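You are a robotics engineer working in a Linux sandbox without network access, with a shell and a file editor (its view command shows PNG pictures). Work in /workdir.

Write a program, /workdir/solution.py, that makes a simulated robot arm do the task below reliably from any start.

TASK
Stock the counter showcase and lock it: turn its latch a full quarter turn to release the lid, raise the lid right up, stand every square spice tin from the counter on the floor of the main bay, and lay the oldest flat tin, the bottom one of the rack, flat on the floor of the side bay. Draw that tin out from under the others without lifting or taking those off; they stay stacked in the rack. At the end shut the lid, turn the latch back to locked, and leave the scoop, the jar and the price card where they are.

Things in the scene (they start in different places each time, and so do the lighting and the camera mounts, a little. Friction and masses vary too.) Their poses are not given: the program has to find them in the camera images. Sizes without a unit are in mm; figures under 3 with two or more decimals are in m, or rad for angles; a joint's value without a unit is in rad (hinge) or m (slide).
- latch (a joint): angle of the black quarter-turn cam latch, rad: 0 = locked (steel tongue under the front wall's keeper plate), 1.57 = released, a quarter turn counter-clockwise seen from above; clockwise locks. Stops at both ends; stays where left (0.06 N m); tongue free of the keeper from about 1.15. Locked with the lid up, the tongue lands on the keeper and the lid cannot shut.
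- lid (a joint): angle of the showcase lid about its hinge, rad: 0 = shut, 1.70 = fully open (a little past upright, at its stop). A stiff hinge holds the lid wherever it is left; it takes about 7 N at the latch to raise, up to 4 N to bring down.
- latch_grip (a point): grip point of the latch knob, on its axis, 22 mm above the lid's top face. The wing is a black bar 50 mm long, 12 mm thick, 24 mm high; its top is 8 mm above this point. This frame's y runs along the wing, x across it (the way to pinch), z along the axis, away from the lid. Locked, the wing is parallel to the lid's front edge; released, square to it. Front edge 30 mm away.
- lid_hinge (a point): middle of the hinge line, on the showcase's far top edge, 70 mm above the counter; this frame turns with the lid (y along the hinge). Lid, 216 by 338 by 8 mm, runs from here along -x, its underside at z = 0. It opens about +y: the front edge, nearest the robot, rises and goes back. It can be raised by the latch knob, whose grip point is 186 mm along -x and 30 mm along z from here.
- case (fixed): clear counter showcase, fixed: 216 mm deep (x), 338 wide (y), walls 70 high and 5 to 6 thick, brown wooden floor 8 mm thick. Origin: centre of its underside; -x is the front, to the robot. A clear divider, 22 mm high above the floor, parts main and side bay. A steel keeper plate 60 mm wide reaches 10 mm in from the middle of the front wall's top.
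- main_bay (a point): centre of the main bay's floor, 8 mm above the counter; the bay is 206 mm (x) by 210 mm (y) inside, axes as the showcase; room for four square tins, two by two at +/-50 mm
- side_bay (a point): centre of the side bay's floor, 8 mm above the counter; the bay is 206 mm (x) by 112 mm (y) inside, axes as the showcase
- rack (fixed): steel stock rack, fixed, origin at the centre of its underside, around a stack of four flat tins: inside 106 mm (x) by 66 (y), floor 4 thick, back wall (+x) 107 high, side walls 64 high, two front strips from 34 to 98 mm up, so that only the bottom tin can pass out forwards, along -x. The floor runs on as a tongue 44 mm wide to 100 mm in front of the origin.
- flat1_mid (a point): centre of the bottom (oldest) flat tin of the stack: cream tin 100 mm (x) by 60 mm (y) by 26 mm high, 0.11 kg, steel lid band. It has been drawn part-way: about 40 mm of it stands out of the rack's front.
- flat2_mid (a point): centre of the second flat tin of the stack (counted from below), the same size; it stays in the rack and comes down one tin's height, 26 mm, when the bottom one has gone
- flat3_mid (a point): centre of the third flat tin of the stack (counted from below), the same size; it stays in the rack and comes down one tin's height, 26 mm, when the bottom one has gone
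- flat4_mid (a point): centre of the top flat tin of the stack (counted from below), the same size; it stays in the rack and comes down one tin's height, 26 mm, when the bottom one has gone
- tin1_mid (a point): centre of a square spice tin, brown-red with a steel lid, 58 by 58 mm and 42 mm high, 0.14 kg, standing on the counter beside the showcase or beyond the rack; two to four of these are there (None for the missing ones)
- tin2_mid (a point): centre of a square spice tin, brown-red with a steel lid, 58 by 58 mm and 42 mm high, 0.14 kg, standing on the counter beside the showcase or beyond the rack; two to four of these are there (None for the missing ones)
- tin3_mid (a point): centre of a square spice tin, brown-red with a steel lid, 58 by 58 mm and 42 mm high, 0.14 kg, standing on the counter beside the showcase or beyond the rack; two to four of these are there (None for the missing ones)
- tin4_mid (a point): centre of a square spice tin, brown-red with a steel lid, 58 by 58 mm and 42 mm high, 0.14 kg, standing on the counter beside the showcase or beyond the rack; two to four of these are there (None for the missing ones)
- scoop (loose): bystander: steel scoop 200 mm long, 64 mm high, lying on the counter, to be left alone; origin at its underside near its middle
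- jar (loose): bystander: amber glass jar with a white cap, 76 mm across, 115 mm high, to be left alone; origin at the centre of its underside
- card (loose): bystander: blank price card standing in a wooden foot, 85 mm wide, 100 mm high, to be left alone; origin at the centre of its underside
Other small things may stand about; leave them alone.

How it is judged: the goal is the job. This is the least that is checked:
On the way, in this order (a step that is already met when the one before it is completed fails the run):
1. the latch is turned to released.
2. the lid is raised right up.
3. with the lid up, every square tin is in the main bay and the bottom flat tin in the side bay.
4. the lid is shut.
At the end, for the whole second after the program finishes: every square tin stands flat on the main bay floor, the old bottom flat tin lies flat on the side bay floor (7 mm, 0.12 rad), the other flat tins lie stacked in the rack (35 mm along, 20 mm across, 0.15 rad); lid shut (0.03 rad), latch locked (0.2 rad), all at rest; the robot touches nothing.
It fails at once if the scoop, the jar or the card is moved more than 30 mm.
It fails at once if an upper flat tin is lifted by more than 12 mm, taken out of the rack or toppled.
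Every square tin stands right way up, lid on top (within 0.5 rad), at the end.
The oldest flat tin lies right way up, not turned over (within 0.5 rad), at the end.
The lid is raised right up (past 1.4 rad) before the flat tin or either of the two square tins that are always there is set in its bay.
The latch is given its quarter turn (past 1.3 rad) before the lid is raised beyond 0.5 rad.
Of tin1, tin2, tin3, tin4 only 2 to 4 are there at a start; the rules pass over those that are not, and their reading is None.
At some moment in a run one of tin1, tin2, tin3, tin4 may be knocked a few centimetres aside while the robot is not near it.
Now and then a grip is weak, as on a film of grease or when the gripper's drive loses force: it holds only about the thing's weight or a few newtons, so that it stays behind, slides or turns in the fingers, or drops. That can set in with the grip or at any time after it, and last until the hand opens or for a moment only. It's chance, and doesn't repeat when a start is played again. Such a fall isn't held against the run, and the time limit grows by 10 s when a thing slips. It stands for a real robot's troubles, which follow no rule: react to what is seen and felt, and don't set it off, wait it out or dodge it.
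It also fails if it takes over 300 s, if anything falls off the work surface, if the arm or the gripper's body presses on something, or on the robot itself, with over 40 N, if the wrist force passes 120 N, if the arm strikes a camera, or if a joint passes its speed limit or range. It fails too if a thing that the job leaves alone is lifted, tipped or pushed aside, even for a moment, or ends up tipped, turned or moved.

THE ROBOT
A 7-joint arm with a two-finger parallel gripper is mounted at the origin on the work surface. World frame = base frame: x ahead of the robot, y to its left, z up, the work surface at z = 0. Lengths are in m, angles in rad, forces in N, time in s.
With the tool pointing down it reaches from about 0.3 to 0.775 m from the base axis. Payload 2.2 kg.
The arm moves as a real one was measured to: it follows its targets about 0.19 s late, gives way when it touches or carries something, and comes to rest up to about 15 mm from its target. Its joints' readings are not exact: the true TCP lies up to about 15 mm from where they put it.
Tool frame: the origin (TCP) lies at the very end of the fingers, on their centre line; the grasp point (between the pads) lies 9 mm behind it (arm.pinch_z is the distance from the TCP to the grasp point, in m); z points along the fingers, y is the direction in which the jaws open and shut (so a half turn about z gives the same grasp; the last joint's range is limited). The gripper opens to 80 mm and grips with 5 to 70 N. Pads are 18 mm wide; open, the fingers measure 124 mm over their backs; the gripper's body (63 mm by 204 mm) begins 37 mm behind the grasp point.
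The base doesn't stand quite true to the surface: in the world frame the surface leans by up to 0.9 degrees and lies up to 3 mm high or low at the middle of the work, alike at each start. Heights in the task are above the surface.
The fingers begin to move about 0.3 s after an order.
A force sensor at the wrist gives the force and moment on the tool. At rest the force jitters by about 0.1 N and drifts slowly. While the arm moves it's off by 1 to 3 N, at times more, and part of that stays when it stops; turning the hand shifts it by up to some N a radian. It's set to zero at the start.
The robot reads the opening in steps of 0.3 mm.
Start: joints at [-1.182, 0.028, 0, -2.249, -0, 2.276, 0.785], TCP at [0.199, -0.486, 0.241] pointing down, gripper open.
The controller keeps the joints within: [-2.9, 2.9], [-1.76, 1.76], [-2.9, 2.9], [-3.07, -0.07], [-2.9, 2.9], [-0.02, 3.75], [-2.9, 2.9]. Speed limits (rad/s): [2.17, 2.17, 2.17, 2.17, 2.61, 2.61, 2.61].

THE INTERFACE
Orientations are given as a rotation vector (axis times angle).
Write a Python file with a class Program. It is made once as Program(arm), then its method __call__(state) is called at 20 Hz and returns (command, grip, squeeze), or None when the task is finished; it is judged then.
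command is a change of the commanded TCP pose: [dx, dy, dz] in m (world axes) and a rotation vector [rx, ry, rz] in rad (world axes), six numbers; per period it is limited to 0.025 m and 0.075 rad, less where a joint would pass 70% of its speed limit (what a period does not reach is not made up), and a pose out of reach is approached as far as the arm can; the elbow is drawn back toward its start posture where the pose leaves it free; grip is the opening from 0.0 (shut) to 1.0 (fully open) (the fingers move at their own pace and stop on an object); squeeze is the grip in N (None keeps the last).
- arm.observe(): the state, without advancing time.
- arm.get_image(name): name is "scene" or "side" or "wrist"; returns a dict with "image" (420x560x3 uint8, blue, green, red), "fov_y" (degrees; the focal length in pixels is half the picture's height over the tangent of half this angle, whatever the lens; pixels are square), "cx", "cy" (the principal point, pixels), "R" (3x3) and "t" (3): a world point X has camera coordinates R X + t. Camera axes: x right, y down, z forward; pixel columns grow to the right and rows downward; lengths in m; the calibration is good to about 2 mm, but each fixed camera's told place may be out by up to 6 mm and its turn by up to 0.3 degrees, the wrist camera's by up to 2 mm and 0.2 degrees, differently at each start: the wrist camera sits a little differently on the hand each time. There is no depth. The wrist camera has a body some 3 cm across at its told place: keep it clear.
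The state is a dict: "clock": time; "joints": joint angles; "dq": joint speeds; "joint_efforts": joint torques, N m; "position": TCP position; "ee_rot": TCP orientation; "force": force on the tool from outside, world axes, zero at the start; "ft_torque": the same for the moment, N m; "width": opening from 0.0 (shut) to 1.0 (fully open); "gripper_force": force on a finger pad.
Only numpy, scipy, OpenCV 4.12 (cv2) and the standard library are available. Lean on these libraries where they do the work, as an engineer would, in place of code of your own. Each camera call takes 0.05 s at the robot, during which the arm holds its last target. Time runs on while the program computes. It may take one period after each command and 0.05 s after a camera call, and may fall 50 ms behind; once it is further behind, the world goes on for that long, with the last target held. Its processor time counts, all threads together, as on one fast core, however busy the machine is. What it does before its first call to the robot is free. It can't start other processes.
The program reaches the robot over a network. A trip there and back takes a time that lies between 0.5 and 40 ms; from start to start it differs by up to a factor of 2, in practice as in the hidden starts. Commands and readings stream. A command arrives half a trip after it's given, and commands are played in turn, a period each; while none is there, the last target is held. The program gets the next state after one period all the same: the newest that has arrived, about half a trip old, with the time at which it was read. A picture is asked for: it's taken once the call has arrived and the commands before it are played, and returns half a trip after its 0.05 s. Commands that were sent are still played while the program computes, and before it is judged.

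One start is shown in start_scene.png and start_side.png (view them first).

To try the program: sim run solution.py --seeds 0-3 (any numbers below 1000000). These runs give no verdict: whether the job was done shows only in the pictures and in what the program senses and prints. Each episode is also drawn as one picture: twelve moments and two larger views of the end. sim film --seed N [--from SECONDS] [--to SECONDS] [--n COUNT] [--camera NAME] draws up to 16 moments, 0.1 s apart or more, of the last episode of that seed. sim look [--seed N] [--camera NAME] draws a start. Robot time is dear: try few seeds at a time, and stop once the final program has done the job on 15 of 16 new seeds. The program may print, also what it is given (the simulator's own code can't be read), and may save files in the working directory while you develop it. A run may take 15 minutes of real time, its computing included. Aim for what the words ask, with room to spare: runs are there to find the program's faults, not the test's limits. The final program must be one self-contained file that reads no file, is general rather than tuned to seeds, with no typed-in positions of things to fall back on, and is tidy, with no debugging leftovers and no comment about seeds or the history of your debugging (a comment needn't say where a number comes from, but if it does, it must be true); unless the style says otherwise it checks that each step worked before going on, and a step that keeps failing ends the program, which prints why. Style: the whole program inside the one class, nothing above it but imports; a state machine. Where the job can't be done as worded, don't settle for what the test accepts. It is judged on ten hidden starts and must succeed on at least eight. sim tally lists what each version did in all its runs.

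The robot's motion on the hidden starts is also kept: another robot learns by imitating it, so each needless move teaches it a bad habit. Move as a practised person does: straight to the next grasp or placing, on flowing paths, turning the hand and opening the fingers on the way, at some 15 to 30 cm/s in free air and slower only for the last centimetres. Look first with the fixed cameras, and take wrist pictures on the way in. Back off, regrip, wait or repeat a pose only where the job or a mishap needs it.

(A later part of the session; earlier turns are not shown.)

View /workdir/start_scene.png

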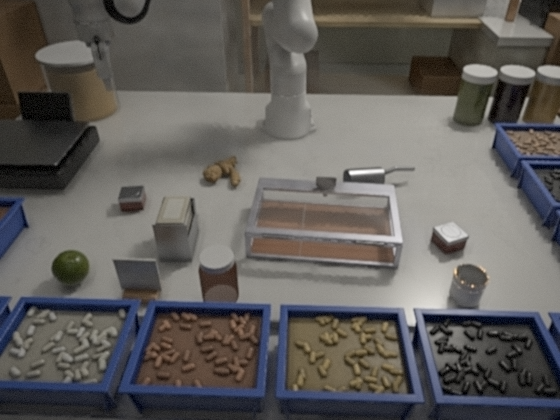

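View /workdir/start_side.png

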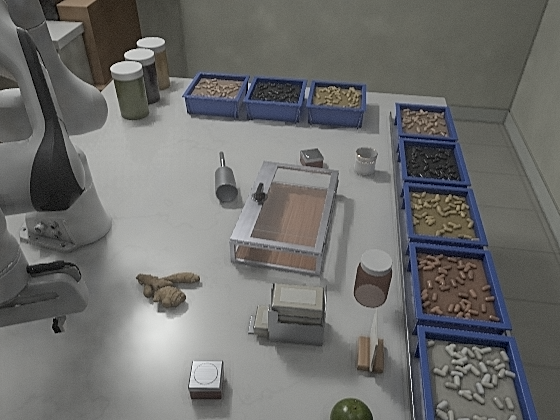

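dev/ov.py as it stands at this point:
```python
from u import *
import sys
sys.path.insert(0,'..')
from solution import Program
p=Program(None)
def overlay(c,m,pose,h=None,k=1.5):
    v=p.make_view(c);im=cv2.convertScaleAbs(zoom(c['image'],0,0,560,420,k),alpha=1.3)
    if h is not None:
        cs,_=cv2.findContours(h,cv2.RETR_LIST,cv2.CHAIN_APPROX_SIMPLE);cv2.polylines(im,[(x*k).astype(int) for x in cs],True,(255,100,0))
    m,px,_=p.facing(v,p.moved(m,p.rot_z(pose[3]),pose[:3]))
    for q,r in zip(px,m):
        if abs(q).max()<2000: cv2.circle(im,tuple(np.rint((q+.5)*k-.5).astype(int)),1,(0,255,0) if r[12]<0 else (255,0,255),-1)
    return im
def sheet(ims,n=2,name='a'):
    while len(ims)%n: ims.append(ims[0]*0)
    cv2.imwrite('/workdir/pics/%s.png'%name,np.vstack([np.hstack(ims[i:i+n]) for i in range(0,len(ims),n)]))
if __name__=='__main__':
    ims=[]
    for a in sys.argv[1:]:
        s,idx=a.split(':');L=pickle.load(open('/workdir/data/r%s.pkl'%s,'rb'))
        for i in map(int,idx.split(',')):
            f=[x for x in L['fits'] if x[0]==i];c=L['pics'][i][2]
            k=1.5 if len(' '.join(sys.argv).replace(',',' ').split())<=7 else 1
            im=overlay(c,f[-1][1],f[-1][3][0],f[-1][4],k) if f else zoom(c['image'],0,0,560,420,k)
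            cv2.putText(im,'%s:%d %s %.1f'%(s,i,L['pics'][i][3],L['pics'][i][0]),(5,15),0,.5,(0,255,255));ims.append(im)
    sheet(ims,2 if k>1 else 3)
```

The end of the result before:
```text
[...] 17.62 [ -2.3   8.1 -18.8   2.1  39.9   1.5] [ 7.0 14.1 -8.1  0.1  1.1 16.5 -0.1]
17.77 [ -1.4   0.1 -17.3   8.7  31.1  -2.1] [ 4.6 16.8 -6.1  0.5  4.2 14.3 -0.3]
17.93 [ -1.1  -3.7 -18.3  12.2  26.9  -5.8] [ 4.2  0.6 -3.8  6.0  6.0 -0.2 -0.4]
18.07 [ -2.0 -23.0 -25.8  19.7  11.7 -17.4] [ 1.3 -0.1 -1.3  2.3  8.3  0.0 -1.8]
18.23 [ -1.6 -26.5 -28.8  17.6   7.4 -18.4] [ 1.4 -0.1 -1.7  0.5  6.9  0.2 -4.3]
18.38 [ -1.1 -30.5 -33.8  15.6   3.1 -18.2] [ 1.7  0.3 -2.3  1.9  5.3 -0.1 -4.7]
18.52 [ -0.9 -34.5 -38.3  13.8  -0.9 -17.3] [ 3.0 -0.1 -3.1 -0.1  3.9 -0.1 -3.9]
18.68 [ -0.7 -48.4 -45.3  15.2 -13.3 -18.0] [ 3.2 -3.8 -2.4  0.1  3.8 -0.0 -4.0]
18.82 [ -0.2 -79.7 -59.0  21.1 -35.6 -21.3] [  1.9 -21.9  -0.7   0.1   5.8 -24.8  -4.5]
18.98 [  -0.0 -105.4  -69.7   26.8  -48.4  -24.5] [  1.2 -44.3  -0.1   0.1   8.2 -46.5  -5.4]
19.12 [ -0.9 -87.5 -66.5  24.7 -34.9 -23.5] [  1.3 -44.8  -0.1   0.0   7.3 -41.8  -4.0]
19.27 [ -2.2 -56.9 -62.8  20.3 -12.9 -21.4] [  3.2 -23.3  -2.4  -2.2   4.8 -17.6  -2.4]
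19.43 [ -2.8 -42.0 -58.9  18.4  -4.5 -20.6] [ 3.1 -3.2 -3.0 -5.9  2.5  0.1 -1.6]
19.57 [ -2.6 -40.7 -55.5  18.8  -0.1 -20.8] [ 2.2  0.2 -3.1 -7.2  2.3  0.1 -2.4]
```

```bash
cd /workdir/dev; cat > ident4.py <<'E'
exec(open('ident.py').read().split("for d in")[0])
from scipy.optimize import least_squares
def cmdq(t,q0,P,R,k):
    q=q0.copy();Q=[]
    for p,r in zip(P,R.as_matrix()):
        for it in range(3):
            pp,rr,J=fk(q);Ji=np.linalg.pinv(J)
            q=q+Ji@np.r_[p-pp,Rot.from_matrix(r@rr.T).as_rotvec()]
            if it==0: q=q+(np.eye(7)-Ji@J)[:,2]*(-k*.05*q[2])
        Q.append(q)
    return np.array(Q)
def simq(t,Q,q0,d,dl,tau):
    h=.01;tt=np.arange(t[0],t[-1]+h,h)
    tk=np.c_[t,t+.0499].ravel();Qk=np.stack([np.vstack([q0,Q[:-1]]),Q],1).reshape(-1,7);tk=np.maximum.accumulate(tk)
    U=np.stack([np.interp(tt-d,tk,c) for c in Qk.T],1);y=q0.copy();Y=np.empty_like(U)
    for i,u in enumerate(U):
        e=u-y;y=y+(e-np.clip(e,-dl,dl))*h/tau;Y[i]=y
    return np.stack([np.interp(t,tt,c) for c in Y.T],1)
if __name__=='__main__':
  S=[]
  for t,q,dq,P,R,m in sets:
    n=np.flatnonzero(m)[-1];S.append((t[:n],q[:n],P[:n],R[:n],m[:n],np.array([fk(x)[2] for x in q[:n]])))
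  for k in(.7,1,1.5,2):
    Qs=[cmdq(t,q[0],P,R,k) for t,q,P,R,m,J in S]
    def res(x,task=False):
        o=[]
        for (t,q,P,R,m,J),Q in zip(S,Qs):
            e=simq(t,Q,q[0],x[0],x[1:8],x[8:15])-q
            o.append(np.einsum('nij,nj->ni',J,e)[m] if task else e[m])
        return np.vstack(o) if task else np.vstack(o).ravel()
    r=least_squares(res,np.r_[.1,[.01]*7,[.15]*7],bounds=(np.r_[0,[0]*7,[.02]*7],1),x_scale=np.r_[.1,[.01]*7,[.1]*7],loss='soft_l1',f_scale=.005,diff_step=1e-2,max_nfev=15)
    print(k,r.x[0],r.x[1:8]*1000,r.x[8:],'\n  q',r.fun.reshape(-1,7).std(0)*1000,'task',res(r.x,True).std(0)*1000)
E
time python3 ident4.py 1
```

```text
0.7 0.13120232015076436 [ 0.     7.282  0.    10.709 21.209 19.491 19.13 ] [0.099 0.216 0.117 0.212 0.13  0.11  0.097] 
  q [31.054 12.662 31.164 19.936 23.004  7.464 17.855] task [ 5.587  2.841  6.507  8.026 12.052 10.198]
1 0.14117566257300176 [18.641  6.707 16.082 10.602 16.455 21.035 19.287] [0.104 0.212 0.02  0.204 0.076 0.1   0.102] 
  q [18.423 15.057 23.454 20.239 10.166  7.372  7.219] task [ 6.757  5.508  6.459  7.392 12.569 12.003]
1.5 0.1396347743475389 [48.501  6.684 31.949 10.634 18.032 22.006 26.805] [0.098 0.215 0.026 0.206 0.055 0.104 0.109] 
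  q [46.658 16.751 46.513 20.498 26.43   7.785 13.818] task [11.758 13.636  6.254  6.966 13.485 26.824]
2 0.14507660597107563 [60.963  5.692 37.9   10.447 17.828 22.545 28.188] [0.136 0.214 0.02  0.202 0.035 0.098 0.11 ] 
  q [68.445 17.71  65.95  20.482 37.675  7.907 20.278] task [16.351 21.725  6.136  7.663 14.43  42.282]

real	0m18.832s
user	0m31.166s
sys	0m0.160s
```

```bash
cd /workdir/dev; cat > ident5.py <<'E'
__name__='x'
exec(open('ident4.py').read())
np.set_printoptions(precision=0,floatmode='fixed')
for t,q,dq,P,R,m in sets:
    n=np.flatnonzero(m)[-1];t,q,P,R,m=t[:n],q[:n],P[:n],R[:n],m[:n]
    Q=cmdq(t,q[0],P,R,.9)
    Y=simq(t,Q,q[0],.135,np.array([3,7,3,10,21,20,19])*1e-3,np.array([.1,.21,.1,.21,.1,.1,.1]))
    for i in range(0,n,6): print('%.2f'%t[i],'cmd-q',(Q[i]-q[i])*1000,'sim-q',(Y[i]-q[i])*1000,np.round(dq[i]*100), '' if m[i] else 'C')
E
python3 ident5.py 1
```

```text
0.00 cmd-q [ 0.  0.  0. -0. -0.  0.  0.] sim-q [0. 0. 0. 0. 0. 0. 0.] [-0.  0.  0.  0.  0.  0.  0.] 
0.47 cmd-q [14.  3. 11. -1. -1.  4. 41.] sim-q [-0.  0. -0.  0. -0.  0. -0.] [ 0. -0.  0. -0.  0.  0.  0.] 
0.77 cmd-q [ 57.  22.  39.   4.  -4.  18. 167.] sim-q [ 3. -0. -1. -0. -0.  0.  3.] [11.  0. 11.  0.  0. -0. 34.] 
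1.07 cmd-q [ 96.  70.  46.  51. -16.  27. 260.] sim-q [ 4.  1. -6.  0. -0. -2.  5.] [28.  8. 20.  1.  0.  6. 76.] 
1.37 cmd-q [113. 119.  22. 116. -38.   8. 272.] sim-q [  4.   1. -13.  -1.   0.  -7.   7.] [38. 26. 17. 24. -4.  2. 92.] 
1.67 cmd-q [ 95. 116.  -9. 129. -34. -10. 193.] sim-q [  4.  -6. -16. -11.   2.  -8.   6.] [37. 34.  5. 36. -8. -0. 77.] 
2.06 cmd-q [ 53.  53. -25.  70. -18. -21.  77.] sim-q [ 10.  -7. -15.  -5.   4.  -8.   6.] [13. 17. -0. 20. -2. -0. 28.] 
2.36 cmd-q [ 34.  18. -35.  30. -10. -21.  21.] sim-q [ 14.  -4. -18.   1.   4.  -8.   1.] [ 9.  6. -5.  7. -0.  0.  6.] 
2.66 cmd-q [ 32.  12. -33.  22.  -3. -21.  14.] sim-q [ 17.   2. -17.   8.   4.  -8.  -0.] [ 4.  0. -5.  0.  0. -0. -0.] 
2.96 cmd-q [ 31.  12. -32.  22.   2. -21.  10.] sim-q [ 18.   4. -17.  11.   4.  -8.  -0.] [ 4. -0. -4.  0. -0.  0.  0.] 
3.26 cmd-q [ 29.  11. -30.  21.   7. -21.   7.] sim-q [ 17.   4. -17.  11.   4.  -8.  -0.] [ 3.  0. -4.  0.  0.  0.  0.] 
3.65 cmd-q [ 26.  20. -29.  12.  10.  -3.   2.] sim-q [ 17.   5. -17.  11.   4.  -8.  -0.] [ 3. -0. -3. -0. -0. -0. -0.] 
3.95 cmd-q [ 20.  43. -30. -13.  11.  56.  -8.] sim-q [ 15.   2. -16.  11.   4.  -7.  -0.] [ 2.  8. -4. -0.  0. -0. -0.] 
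4.34 cmd-q [ 15.  37. -26. -25.  12.  77. -20.] sim-q [ 14. -14. -15.   7.   4.  10.  -0.] [-0. 12. -3. -3. -0. 13. -0.] 
4.64 cmd-q [ 14.  34. -24. -18.  14.  65. -26.] sim-q [ 14. -16. -14.   8.   4.   7.   0.] [-0. 14. -4. -7. -0. 20. -3.] 
4.94 cmd-q [ 17.   5. -19. -10.  16.  32. -21.] sim-q [ 14. -18. -12.   5.   4.   5.   0.] [ 0.  7. -2. -0.  0.  6. -1.] 
5.24 cmd-q [ 16.  -0. -18. -10.  19.  27. -22.] sim-q [ 11. -11. -12.   1.   4.   7.  -1.] [ 2.  0. -2.  0.  0.  0. -0.] 
5.54 cmd-q [ 15.  -0. -17. -10.  21.  27. -23.] sim-q [  9.  -8. -11.  -0.   4.   7.  -2.] [ 1. -0. -1.  0.  0.  0.  0.] 
5.84 cmd-q [ 14.  -0. -16. -10.  23.  27. -23.] sim-q [  9.  -7. -11.  -0.   4.   7.  -3.] [ 1. -0. -1. -0.  0. -0. -0.] 
6.42 cmd-q [ 11.  -4. -12. -14.  23.  27. -35.] sim-q [  8.  -7. -10.  -0.   4.   7.  -4.] [ 0.  0. -1. -0.  0.  0. -1.] 
6.72 cmd-q [   2.  -30.    5.  -39.   12.   26. -103.] sim-q [  7.  -7. -10.  -4.   4.   7.  -4.] [  1.   0.   0.   0.  -0.   0. -17.] 
7.02 cmd-q [ -20.  -80.   38.  -85.   -6.   21. -198.] sim-q [ -0. -14.   1. -17.   4.   7.  -1.] [  0.  -9.   5.  -9.   0.   0. -51.] 
7.32 cmd-q [ -39. -110.   60. -107.  -18.    8. -279.] sim-q [-17. -11.  12. -16.   4.   7.  -1.] [ -3. -23.  14. -21.  -0.   0. -84.] 
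7.62 cmd-q [ -30. -118.   54. -104.  -10.  -12. -312.] sim-q [-19.  -4.  13.  -9.   6.   7.  -3.] [  -6.  -29.   17.  -25.   -1.   -0. -103.] 
7.92 cmd-q [  -9. -106.   30.  -83.    7.  -32. -280.] sim-q [-16.  -1.   9.  -2.   6.   6.  -7.] [ -1. -28.  12. -22.  -0.  -4. -99.] 
8.22 cmd-q [  15.  -78.   -1.  -57.   21.  -31. -194.] sim-q [ -9.  -1.  -1.  -1.   6.   4. -12.] [ -0. -22.   6. -15.   0.  -6. -74.] 
8.52 cmd-q [ 35. -45. -27. -32.  28. -24. -89.] sim-q [  9.  -4. -10.  -1.   6.   2. -11.] [  4. -11.   0.  -8.   0.  -3. -36.] 
8.82 cmd-q [ 45. -27. -46. -19.  30. -21. -36.] sim-q [ 22. -11. -24.  -3.   7.  -0. -11.] [ 5. -2. -4. -2. -0. -0. -7.] 
9.12 cmd-q [ 47. -26. -48. -17.  31. -21. -29.] sim-q [ 26. -17. -28.  -6.   8.  -1.  -8.] [ 6.  0. -6. -0.  1. -0. -1.] 
9.42 cmd-q [ 46. -26. -47. -17.  31. -21. -28.] sim-q [ 28. -18. -29.  -7.   9.  -1.  -8.] [ 5.  0. -6. -0.  1.  0. -0.] 
9.72 cmd-q [ 45. -26. -46. -18.  31. -20. -28.] sim-q [ 29. -19. -30.  -7.   9.  -1.  -8.] [ 5.  0. -5. -0.  0.  0. -0.] 
0.00 cmd-q [ 0.  1. -0.  2. -0. -3.  0.] sim-q [0. 0. 0. 0. 0. 0. 0.] [-0.  0.  0.  0.  0.  0.  0.] 
0.88 cmd-q [ 25. -60.  22. -80.   1.  17.  62.] sim-q [-0. -0. -0. -0. -0.  0. -0.] [ 1. -0.  1. -1. -0.  0.  0.] 
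1.18 cmd-q [  74. -178.   64. -211.   23.   56.  172.] sim-q [  5. -17.  -1.  -8.  -0.   5.   3.] [ 18. -28.  19. -40.   0.   1.  45.] 
1.48 cmd-q [  98. -179.   72. -193.   63.   52.  182.] sim-q [  2.  -9. -11.   5.  -4.  12.  -8.] [ 31. -49.  30. -58.  12.   9.  63.] 
1.77 cmd-q [ 128. -131.   79. -130.   80.   40.  201.] sim-q [  5.   0. -14.  11.  -6.  11.  -8.] [ 38. -39.  31. -41.  23.   5.  64.] 
2.08 cmd-q [144. -63.  85. -63.  73.  40. 228.] sim-q [ 10.  -4. -14.   4.  -8.   9.  -4.] [ 47. -21.  34. -21.  24.   4.  73.] 
2.38 cmd-q [132.  19.  88.   5.  38.  48. 250.] sim-q [ 10. -11. -12.  -8.  -8.   7.  -3.] [46.  0. 35.  0. 16.  7. 82.] 
2.67 cmd-q [101. 133.  80.  91. -35.  53. 279.] sim-q [  8.  -0. -12.  -9. -11.   1.   0.] [38. 15. 35. 13. -0. 11. 89.] 
3.07 cmd-q [  83.  219.   15.  107. -178.   83.  286.] sim-q [ 12.   8. -17. -13. -18.   5.  30.] [ 11.  38.  16.  21. -28.  16.  63.] 
3.55 cmd-q [  96.  140. -107.   40. -116.   78.   94.] sim-q [ 42. -10. -45.  -9.  -6.  -2.  12.] [ 19.  45. -15.  14. -41.  22.  43.] 
3.85 cmd-q [ 114.   81. -120.   32.  -41.   49.   29.] sim-q [ 51. -12. -48.  -1.   4.  -2.   4.] [ 23.  39. -33.   7. -32.  25.  16.] 
4.15 cmd-q [ 116.   50. -112.   14.  -37.   57.   38.] sim-q [ 52. -20. -44.  -6.  13.  -4.   2.] [ 23.  14. -24.   5.  -9.  10.   4.] 
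4.45 cmd-q [ 90.  13. -84.   5.  -2.  31.  14.] sim-q [ 46. -11. -40.  -3.  13.  -1.  -1.] [ 21.  11. -21.  -0.  -3.  10.   3.] C
4.75 cmd-q [ 77.  -6. -70.  -1.  17.  22.  -0.] sim-q [ 40.  -8. -35.  -4.  13.  -1.  -0.] [ 14.   0. -13.   1.  -0.   1.   0.] C
5.05 cmd-q [ 71.  -0. -66.   6.  34.  24. -12.] sim-q [ 38.   1. -34.   4.  12.   3.  -0.] [ 13. -10. -10. -14.   1.   1.  -0.] C
5.35 cmd-q [ 52.   2. -48.   6.  36.  23. -99.] sim-q [ 34.   5. -31.   6.   8.   2.  -0.] [ 11.  -1. -10.  -0.   3.  -0.  -0.] C
5.65 cmd-q [  10.    0.  -10.    0.   22.   26. -341.] sim-q [ 29.   7. -27.   8.  10.   4. -18.] [  0.  -1.  -0.  -1.   0.   0. -75.] C
5.95 cmd-q [ -23.    2.   18.   -1.   10.   28. -411.] sim-q [ 10.  12. -10.  15.  10.   6. -26.] [  -2.   -2.    1.   -3.    0.    0. -131.] C
6.25 cmd-q [ -32.    5.   25.    1.   -1.   29. -413.] sim-q [ -0.  14.  -1.  18.  10.   8. -23.] [ -10.   -1.    8.   -2.   -0.   -0. -137.] C
6.55 cmd-q [ -17.    6.   12.    5.   -6.   30. -324.] sim-q [ -2.  15.   1.  18.  10.   9. -17.] [  -9.   -0.    7.   -2.    0.    0. -133.] C
6.85 cmd-q [  24.    5.  -23.    6.    9.   31. -100.] sim-q [  0.  14.   1.  18.  10.  10. -10.] [ -1.  -0.  -0.  -0.  -0.   0. -56.] C
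7.15 cmd-q [ 49. -72. -35.  34.  90. -66. -48.] sim-q [ 21.  10. -18.  17.  10.  11. -15.] [ 5. -1. -5. -0.  3. -0.  0.] C
7.45 cmd-q [  60.  -89.  -52.  144.   77. -174.  -63.] sim-q [ 28. -14. -20.  10.  14.  -0.  -9.] [  8. -25.  -4.  22.  27. -63. -19.] C
7.75 cmd-q [  64.   47.  -68.  246.   21. -129.  -34.] sim-q [ 30.  16. -29.   5.   4.  30.  -7.] [ 10. -17. -11.  51.   5. -59.  -6.] C
8.05 cmd-q [  72.  172.  -67.  315.   -3. -118.  -19.] sim-q [ 35.  25. -29.  -7.   3.  18.   1.] [ 10.  27. -14.  75.  -0. -41.  -5.] C
8.35 cmd-q [  79.  244.  -62.  370.  -14. -107.  -10.] sim-q [ 40.  14. -26. -11.   9.  14.  15.] [ 13.  53. -13.  91.  -7. -37.  -3.] C
8.65 cmd-q [ 62. 156. -47. 221.   7. -49. -13.] sim-q [ 36.   3. -21. -13.  25.  10.  14.] [ 13.  58. -12.  86.  -3. -25.  -2.] C
8.95 cmd-q [ 49.  87. -37. 123.  16. -27. -12.] sim-q [ 30.   3. -16.  -4.  26.  12.  13.] [ 8. 21. -8. 30. -0. -9. -2.] C
9.25 cmd-q [ 42.  93. -33. 125.  23.  -8. -14.] sim-q [ 26.  22. -14.  21.  26.  30.  11.] [  6.   7.  -6.  13.   0. -16.  -1.] C
9.55 cmd-q [ 23. -10. -32. -25.  37.  56. -28.] sim-q [ 21.  27. -17.  25.  26.  46.  -0.] [ 0.  0. -0. -0.  0. -0. -0.] C
9.85 cmd-q [ 19. -21. -32. -29.  40.  27. -33.] sim-q [ 11.  -2. -20.  -8.  20.  19.  -6.] [ 5.  3. -5.  1.  3.  5. -0.] C
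10.15 cmd-q [  7. -70. -25.  13.  50. -71. -48.] sim-q [  7. -16. -18. -22.  11.  16.  -8.] [ 0.  0. -2.  9.  7.  0. -7.] 
10.45 cmd-q [  21. -169.  -12. -171.   39.  -11.  -64.] sim-q [  7. -26. -16. -62.   9.   7.  -6.] [ -0. -20.  -1.  19.   6. -35.  -8.] 
10.75 cmd-q [  39. -273.   15. -439.   35.  155.  -96.] sim-q [  2. -31. -14. -67.   4.  27.  -3.] [ 12. -53.   6. -82.   4.  12. -21.] 
11.05 cmd-q [  66. -176.   26. -330.   30.  168. -135.] sim-q [ -0. -32. -17. -24.   6.  27. -12.] [  18.  -54.   15. -108.    2.   51.  -32.] 
11.35 cmd-q [  88.  -34.   20. -152.   11.  134. -149.] sim-q [  6. -33. -22.   1.   8.  10. -18.] [ 25. -11.  16. -56.  -0.  46. -40.] 
11.65 cmd-q [  99.   72.    8.  -30.  -38.  111. -135.] sim-q [ 12. -42. -24.  -2.   9.   3. -11.] [ 28.  17.  13. -14.  -5.  34. -43.] 
12.05 cmd-q [ 73.  92. -30.  34. -32.  65. -34.] sim-q [ 19. -45. -23. -12.  20.  -2. -10.] [ 23.  36.   2.   9. -13.  19. -13.] 
12.45 cmd-q [ 71. 116. -74.  23. -21. 106.  30.] sim-q [ 27. -34. -25. -29.  22.   4.  -2.] [ 16.  29. -16.  11.  -4.  22.   0.] 
12.84 cmd-q [ 50.  20. -41.   0.  -8.  38.  43.] sim-q [ 23. -43. -15. -33.  11.   2.   7.] [ 11.  23. -12.  10.   0.  13.   4.] 
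13.14 cmd-q [ 40.   9. -32. -16.  -7.  45.  42.] sim-q [ 15. -35.  -8. -40.  11.   4.   8.] [11.  2. -9.  5.  0. -0.  6.] 
13.44 cmd-q [ 21.  15. -15. -20.   2.  48.  27.] sim-q [  8. -22.  -2. -35.  11.  10.   8.] [ 8. 12. -9.  0. -0. 12.  3.] 
13.74 cmd-q [  7. -11.  -0. -26.  17.  29.  14.] sim-q [  3. -26.   4. -35.  11.   7.   7.] [ 3.  3. -3.  2.  2.  1. -0.] C
14.04 cmd-q [  7. -14.  -1. -29.  13.  29.   7.] sim-q [ -2. -22.   8. -38.  -4.   9.   7.] [ 3.  0. -2.  0.  5. -0. -0.] C
14.34 cmd-q [ -5. -55.  12. -44.  18.   1. -11.] sim-q [ -5. -21.  12. -39. -15.   9.   7.] [ 3.  0. -3.  0.  4. -0. -0.] C
14.64 cmd-q [ -66. -176.   50.  -74.   19. -106. -194.] sim-q [ -9. -34.  15. -42. -15.   2.  13.] [ -0. -21.   0.  -0.   7. -11. -14.] 
14.94 cmd-q [-144. -110.   83.  -92.    2.  -39. -419.] sim-q [-46. -20.  43. -56. -12.  15.  -5.] [ -30.  -38.   11.   -6.    0.  -29. -129.] 
15.24 cmd-q [-130.  -68.   75.  -73.   -4.  -24. -433.] sim-q [-39. -23.  45. -44. -12.  12.  -3.] [ -37.   -6.   12.  -10.   -0.   -1. -150.] 
15.54 cmd-q [-116.  -70.   63.  -55.  -13.  -37. -431.] sim-q [-35. -42.  40. -42. -12.   3.  -2.] [ -30.   -4.   10.   -2.   -0.   -6. -149.] 
15.93 cmd-q [ -80.  -42.   42.  -42.  -26.  -19. -290.] sim-q [-31. -42.  34. -44. -10.   0.  -4.] [ -26.   -4.    6.    0.    0.   -5. -128.] 
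16.23 cmd-q [ -87.   16.   32.  -17.  -45.   12. -364.] sim-q [-32. -39.  29. -43.   4.   2.  -7.] [ -21.    2.    3.    0.   -9.    0. -136.] 
16.62 cmd-q [  6.  64. -12.   8. -32.  71. -31.] sim-q [-11. -29.  16. -27.  -1.   7.   8.] [ -2.  23.  -1.   3.  -6.  17. -21.] 
16.93 cmd-q [ 18.  13. -20.  10. -16.  31.  -5.] sim-q [ -6. -40.   5. -28.  -0.  -5.  16.] [  8.  21. -10.  12.  -0.  12.  -5.] 
17.23 cmd-q [ 11. -14. -12. -11.  -6.  26.   1.] sim-q [-10. -36.   9. -38.  -0.  -1.  18.] [ 9.  2. -9.  8. -0.  1. -0.] 
17.52 cmd-q [  4.  32.  -8. -17.   1.  65.   5.] sim-q [-14. -25.  13. -37.  -0.   4.  18.] [ 7.  5. -8. -0. -0.  9.  0.] 
17.82 cmd-q [ -5.  14.   4. -13.   8.  39.   1.] sim-q [-17. -31.  16. -30.  -7.   0.  18.] [ 4. 15. -5.  1.  5. 11.  0.] 
18.12 cmd-q [-16. -28.  14. -28.  12.   3. -15.] sim-q [-21. -21.  19. -35. -23.   6.  16.] [ 1. -0. -2.  2.  8.  0. -3.] 
18.43 cmd-q [-13. -40.  12. -40.   4.  -8. -14.] sim-q [-22. -22.  22. -40. -27.   6.  16.] [ 2.  0. -2.  1.  5. -0. -4.] 
18.73 cmd-q [ -21. -142.   23.  -62.   17. -100.  -20.] sim-q [-24. -30.  24. -40. -27.   2.  16.] [ 3. -8. -2. -0.  4. -6. -4.] 
19.02 cmd-q [ -20. -150.   22.  -61.   23. -104.  -22.] sim-q [-28. -24.  25. -48. -20.   1.  12.] [  1. -48.   0.   0.   8. -48.  -5.] 
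19.32 cmd-q [-15. -50.  12. -68.  14.  -6. -18.] sim-q [-28.  -5.  26. -49. -17.  20.   8.] [  3. -15.  -3.  -4.   4.  -9.  -2.]
```

```bash
cd /workdir/dev; cat > ident6.py <<'E'
__name__='x'
exec(open('ident4.py').read())
def cmdq(t,q0,P,R,k,its,lam):
    q=q0.copy();Q=[];pl,rl,_=fk(q0)
    for p,r in zip(P,R.as_matrix()):
        pp,rr,J=fk(q);pt=pp+p-pl;rt=r@rl.T@rr;pl,rl=p,r
        for it in range(its):
            pp,rr,J=fk(q);Ji=J.T@np.linalg.inv(J@J.T+lam*np.eye(6))
            q=q+Ji@np.r_[pt-pp,Rot.from_matrix(rt@rr.T).as_rotvec()]
            if it==0: q=q+(np.eye(7)-np.linalg.pinv(J)@J)[:,2]*(-k*.05*q[2])
        Q.append(q)
    return np.array(Q)
S=[]
for t,q,dq,P,R,m in sets:
    n=np.flatnonzero(m)[-1];S.append((t[:n],q[:n],P[:n],R[:n],m[:n],np.array([fk(x)[2] for x in q[:n]])))
for its,lam in((1,1e-8),(1,1e-4),(1,1e-3),(2,1e-3),(3,1e-8)):
    Qs=[cmdq(t,q[0],P,R,.9,its,lam) for t,q,P,R,m,J in S]
    def res(x):
        return np.vstack([np.einsum('nij,nj->ni',J,simq(t,Q,q[0],x[0],x[1:8],x[8:15])-q)[m] for (t,q,P,R,m,J),Q in zip(S,Qs)])*W
    r=least_squares(lambda x:res(x).ravel(),np.r_[.13,np.array([3,7,3,10,21,20,19])*1e-3,[.1,.21,.1,.21,.1,.1,.1]],bounds=(np.r_[0,[0]*7,[.02]*7],1),x_scale=np.r_[.1,[.01]*7,[.1]*7],diff_step=1e-2,max_nfev=15)
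    print(its,lam,r.x[0],r.x[1:8]*1000,r.x[8:],'\n  task',res(r.x).std(0)*1000)
E
python3 ident6.py 1
```

```text
1 1e-08 0.09510778306234542 [16.091  0.022  7.691  1.492 14.544 11.516 11.062] [0.074 0.25  0.126 0.254 0.114 0.216 0.152] 
  task [13.354  4.985  5.3    1.642  2.033  1.819]
1 0.0001 0.09510706523972164 [16.09   0.094  7.646  1.517 14.444 11.584 10.989] [0.073 0.249 0.126 0.253 0.114 0.213 0.152] 
  task [13.652  4.992  5.28   1.638  2.06   1.835]
1 0.001 0.09859466774701464 [15.868  0.066  6.978  1.277 12.884 11.706  9.983] [0.059 0.243 0.126 0.249 0.118 0.195 0.148] 
  task [16.253  5.287  5.318  1.657  2.301  1.987]
2 0.001 0.1361480758632607 [ 1.307  2.293  1.399  3.531 16.099 17.007 16.   ] [0.087 0.186 0.095 0.179 0.085 0.174 0.104] 
  task [4.852 2.979 4.297 1.378 1.272 1.229]
3 1e-08 0.13685207606936955 [ 1.11   2.381  1.331  3.666 16.168 17.226 16.068] [0.087 0.185 0.094 0.177 0.084 0.173 0.104] 
  task [4.558 2.913 4.266 1.388 1.276 1.23 ]
```

```bash
cd /workdir/dev; cat > t4.py <<'E'
from ov import *
np.set_printoptions(precision=1,suppress=True,linewidth=200)
log,pics=pickle.load(open('../data/exp1.pkl','rb'))
W=[c for t,n,c,a,b in pics if n=='wrist'];L=pickle.load(open('../data/r1.pkl','rb'))
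def prof(v,m,pose,nm,r=6,ch=0):
    M=p.moved(m,p.rot_z(pose[3]),pose[:3]); n=np.cross(M[:,3:6],M[:,6:9]); s=np.arange(-r,r+.01,.5)
    uv=p.project(v,M[:,None,:3]+s[:,None]*1e-3*n[:,None]).astype(np.float32)
    ok=(uv[:,0,1]>0)&(uv[:,0,1]<419)&(uv[:,0,0]>0)&(uv[:,0,0]<559)
    if ok.sum()<2: return
    a=cv2.remap(v.pixels,uv[ok],None,cv2.INTER_LINEAR).mean(0)[:,ch]; d=np.abs(np.gradient(a)); print('    ',nm,'edge at',s[d.argmax()],np.round(np.gradient(a)*100).astype(int))
ims=[]
K=np.array([-.078,0,.1])
for c in (L['pics'][4][2],L['pics'][3][2],W[11],W[12]):
    v=p.make_view(c)
    m=p.moved(p.knob_near,np.eye(3),0)
    ps,s=p.search([v],m,np.array([.461,.111,.108,.1]),(.012,.012,.012),.002,[-.03,0,.03],1)
    ps,I,q=p.refine(v,m,ps);print(ps*1000,s,q)
    ims.append(overlay(c,m,ps,None,4)[750:1500,800:1600])
    for nm,mm,ch in(('hub',p.arc(.015,-.016,np.linspace(-.6,.6,8)),0),('hub',p.arc(.015,-.016,np.pi+np.linspace(-.6,.6,8)),0),('col',p.arc(.02,-.02,np.linspace(-.6,.6,8)),0),('col',p.arc(.02,-.02,np.pi+np.linspace(-.6,.6,8)),0),
       ('bar+',p.segment((.006,-.02,.008),(.006,.02,.008),8),0),('bar-',p.segment((-.006,.02,.008),(-.006,-.02,.008),8),0),('end+',p.segment((.004,.025,.008),(-.004,.025,.008),4),0),('end-',p.segment((-.004,-.025,.008),(.004,-.025,.008),4),0),
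       ('in-',p.segment((.016,-.06,-.022),(.016,-.03,-.022),8),1),('in+',p.segment((.016,.03,-.022),(.016,.06,-.022),8),1),('out',p.segment((-.03,.06,-.022),(-.03,-.06,-.022),12),1)):
        prof(v,mm,ps,nm,5,ch)
sheet(ims)
E
python3 t4.py
```

View /workdir/pics/a.png

```text
[462.8 111.5 106.8  96.9] 0.6780211 0.4236890300222222
     hub edge at 0.0 [-8 -7 -6 -6 -6 -4  0  4  9 12 13 13 10  6  3  1  0  0  1  4  5]
     hub edge at 0.0 [ 2  1  1  1  1  1  1  4  8 13 14 13  8  4  2  1  1  1  2  3  3]
     col edge at -3.5 [7 7 8 8 8 6 4 2 1 2 3 5 6 6 4 2 0 0 0 0 0]
     col edge at -5.0 [9 8 7 5 3 2 1 1 2 2 2 2 1 0 0 2 3 3 2 1 0]
     bar+ edge at -1.5 [-2 -2 -4 -6 -6  1 13 16  5 -7 -8 -2  1  2  3  3  3  4  6  6  4]
     bar- edge at -0.5 [  2   2   2   3   7  14  15   2 -15 -17  -1  15  14   1 -11 -11  -4   1   3   4   5]
     end+ edge at -0.5 [ 0  0  0  0 -1  0  3 12 22 23 15  6  2  0  0  0  0  0  1  1  0]
     end- edge at -0.5 [-1  0  0 -2 -7 -8 -3  3  9 13  9  4  2  1  0  0 -1 -2 -2 -2 -2]
     in- edge at 0.0 [0 0 0 0 0 0 0 1 1 2 2 2 1 1 1 0 0 0 0 0 0]
     in+ edge at 0.0 [0 0 0 0 0 0 0 1 1 1 1 1 1 1 0 0 0 0 0 0 0]
     out edge at 0.0 [0 0 0 0 0 0 0 0 0 0 0 0 0 0 0 0 0 0 0 0 0]
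[461.8 111.3 105.8 140. ] 0.69962025 0.4690197905452693
     hub edge at 0.5 [ -1   0  -1  -4  -9 -12 -11  -5   2   8  12  13  12  10   6   3   1   2   4   6   8]
     hub edge at 0.5 [ 1  1  1  1  1  2  3  4  6  9 13 13 11  6  3  2  2  2  2  2  3]
     col edge at -2.5 [4 4 5 7 7 7 6 5 3 3 4 5 6 6 5 3 2 0 0 0 0]
     col edge at -5.0 [ 9  8  5  3  2  1  1  2  3  3  3  2  0 -1 -1 -1  2  3  3  2  1]
     bar+ edge at -2.0 [-2 -2 -3 -4 -3  4 11 10  2 -2 -1  2  5  7  7  5  3  1  1  1  1]
     bar- edge at -2.5 [  2   1   2   4  10  15  13   2 -10 -13  -5   5   9   7   3   0  -1  -3  -6  -8  -8]
     end+ edge at -0.5 [-1 -1 -1 -2 -3 -3  0  8 15 19 15  9  4  1  0  0  0  0  1  1  1]
     end- edge at -2.5 [-1 -1 -2 -5 -7 -8 -4  1  5  7  7  4  1  0  1  1  0 -1 -1  0  0]
     in- edge at -1.5 [0 0 0 0 1 1 2 2 2 1 1 1 0 0 0 0 0 0 0 0 0]
     in+ edge at 1.5 [0 0 0 0 0 0 0 0 0 0 0 0 0 0 0 0 0 0 0 0 0]
     out edge at 3.5 [0 0 0 0 0 0 0 0 0 0 0 0 0 0 0 0 0 0 0 0 0]
[462.1 111.5 105.6 167.1] 0.6287779 0.5021029774529419
     hub edge at 0.0 [ 2  2  1  0 -1 -1 -2  1  7 14 16 14 10  6  3  2  2  2  1  1  0]
     hub edge at 0.0 [-2 -2 -2 -2 -1  0  0  3  8 13 15 14 10  6  3  1  1  1  2  3  3]
     col edge at -5.0 [10 10  8  7  6  4  2  2  1  0  0  1  3  4  3  1  0  0  0  0  0]
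     col edge at -5.0 [10  8  7  6  6  4  3  2  1  1  2  3  3  2  1  3  5  4  1 -2 -3]
     bar+ edge at -1.0 [ -3  -4  -6  -8 -10  -9  -2   8  13   8   1   0   2   2   2   3   3   1   0   2   3]
     bar- edge at -2.5 [ 3  3  3  5  7  7  4 -2 -4 -1  5  7  4 -1 -3 -1  1  2  3  5  5]
     end+ edge at -0.5 [ 0  0  0  0 -1 -2  0  7 17 22 17  9  3  0  0  0  0  1  0  0  0]
     end- edge at -3.0 [ 0 -1 -3 -6 -7 -5 -2  1  5  7  6  4  2  1  1  0  0  0  0 -1 -1]
     in- edge at -3.0 [0 1 1 1 2 1 1 1 1 0 0 0 0 0 0 0 0 0 0 0 0]
     in+ edge at 3.0 [0 0 0 0 0 0 0 0 0 0 0 0 0 1 1 1 1 1 1 1 1]
     out edge at 1.0 [0 0 0 0 0 0 0 0 0 0 0 0 0 0 0 0 0 0 0 0 0]
[461.9 112.1 105.2 159.8] 0.6490084 0.48705174104377563
     hub edge at 0.0 [ 0 -1  0  1  1 -1 -2  0  6 13 17 16 11  6  3  2  2  2  2  1  1]
     hub edge at 0.0 [-4 -3 -2 -2 -1  0  0  2  7 13 17 15 11  6  3  1  1  1  2  3  3]
     col edge at -5.0 [10  9  9  8  6  4  2  2  1  1  0  1  4  5  4  2  1  0  0  0  0]
     col edge at -5.0 [10  9  7  6  6  5  3  2  2  2  2  3  3  1  1  3  4  4  1 -2 -2]
     bar+ edge at -1.0 [ -4  -4  -6  -8 -11 -10  -2  12  17   9  -1  -3   0   3   4   5   2  -1   1   3   4]
     bar- edge at -2.5 [ 2  3  3  4  7  8  5 -2 -6 -2  6  8  4 -1 -2  0  2  2  2  4  6]
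     end+ edge at -0.5 [ 0  0 -1 -1 -1 -2  0  7 17 22 18  9  3  0  0  0  0  1  0  0  0]
     end- edge at -2.5 [-1 -2 -3 -5 -7 -8 -4  0  3  6  7  6  3  2  1  1  1  0  0  0  0]
     in- edge at -2.5 [0 0 1 1 2 2 1 1 1 0 0 0 0 0 0 0 0 0 0 0 0]
     in+ edge at 2.5 [0 0 0 0 0 0 0 0 0 0 0 0 0 1 1 1 1 1 1 0 0]
     out edge at -0.5 [0 0 0 0 0 0 0 0 0 0 0 0 0 0 0 0 0 0 0 0 0]
```

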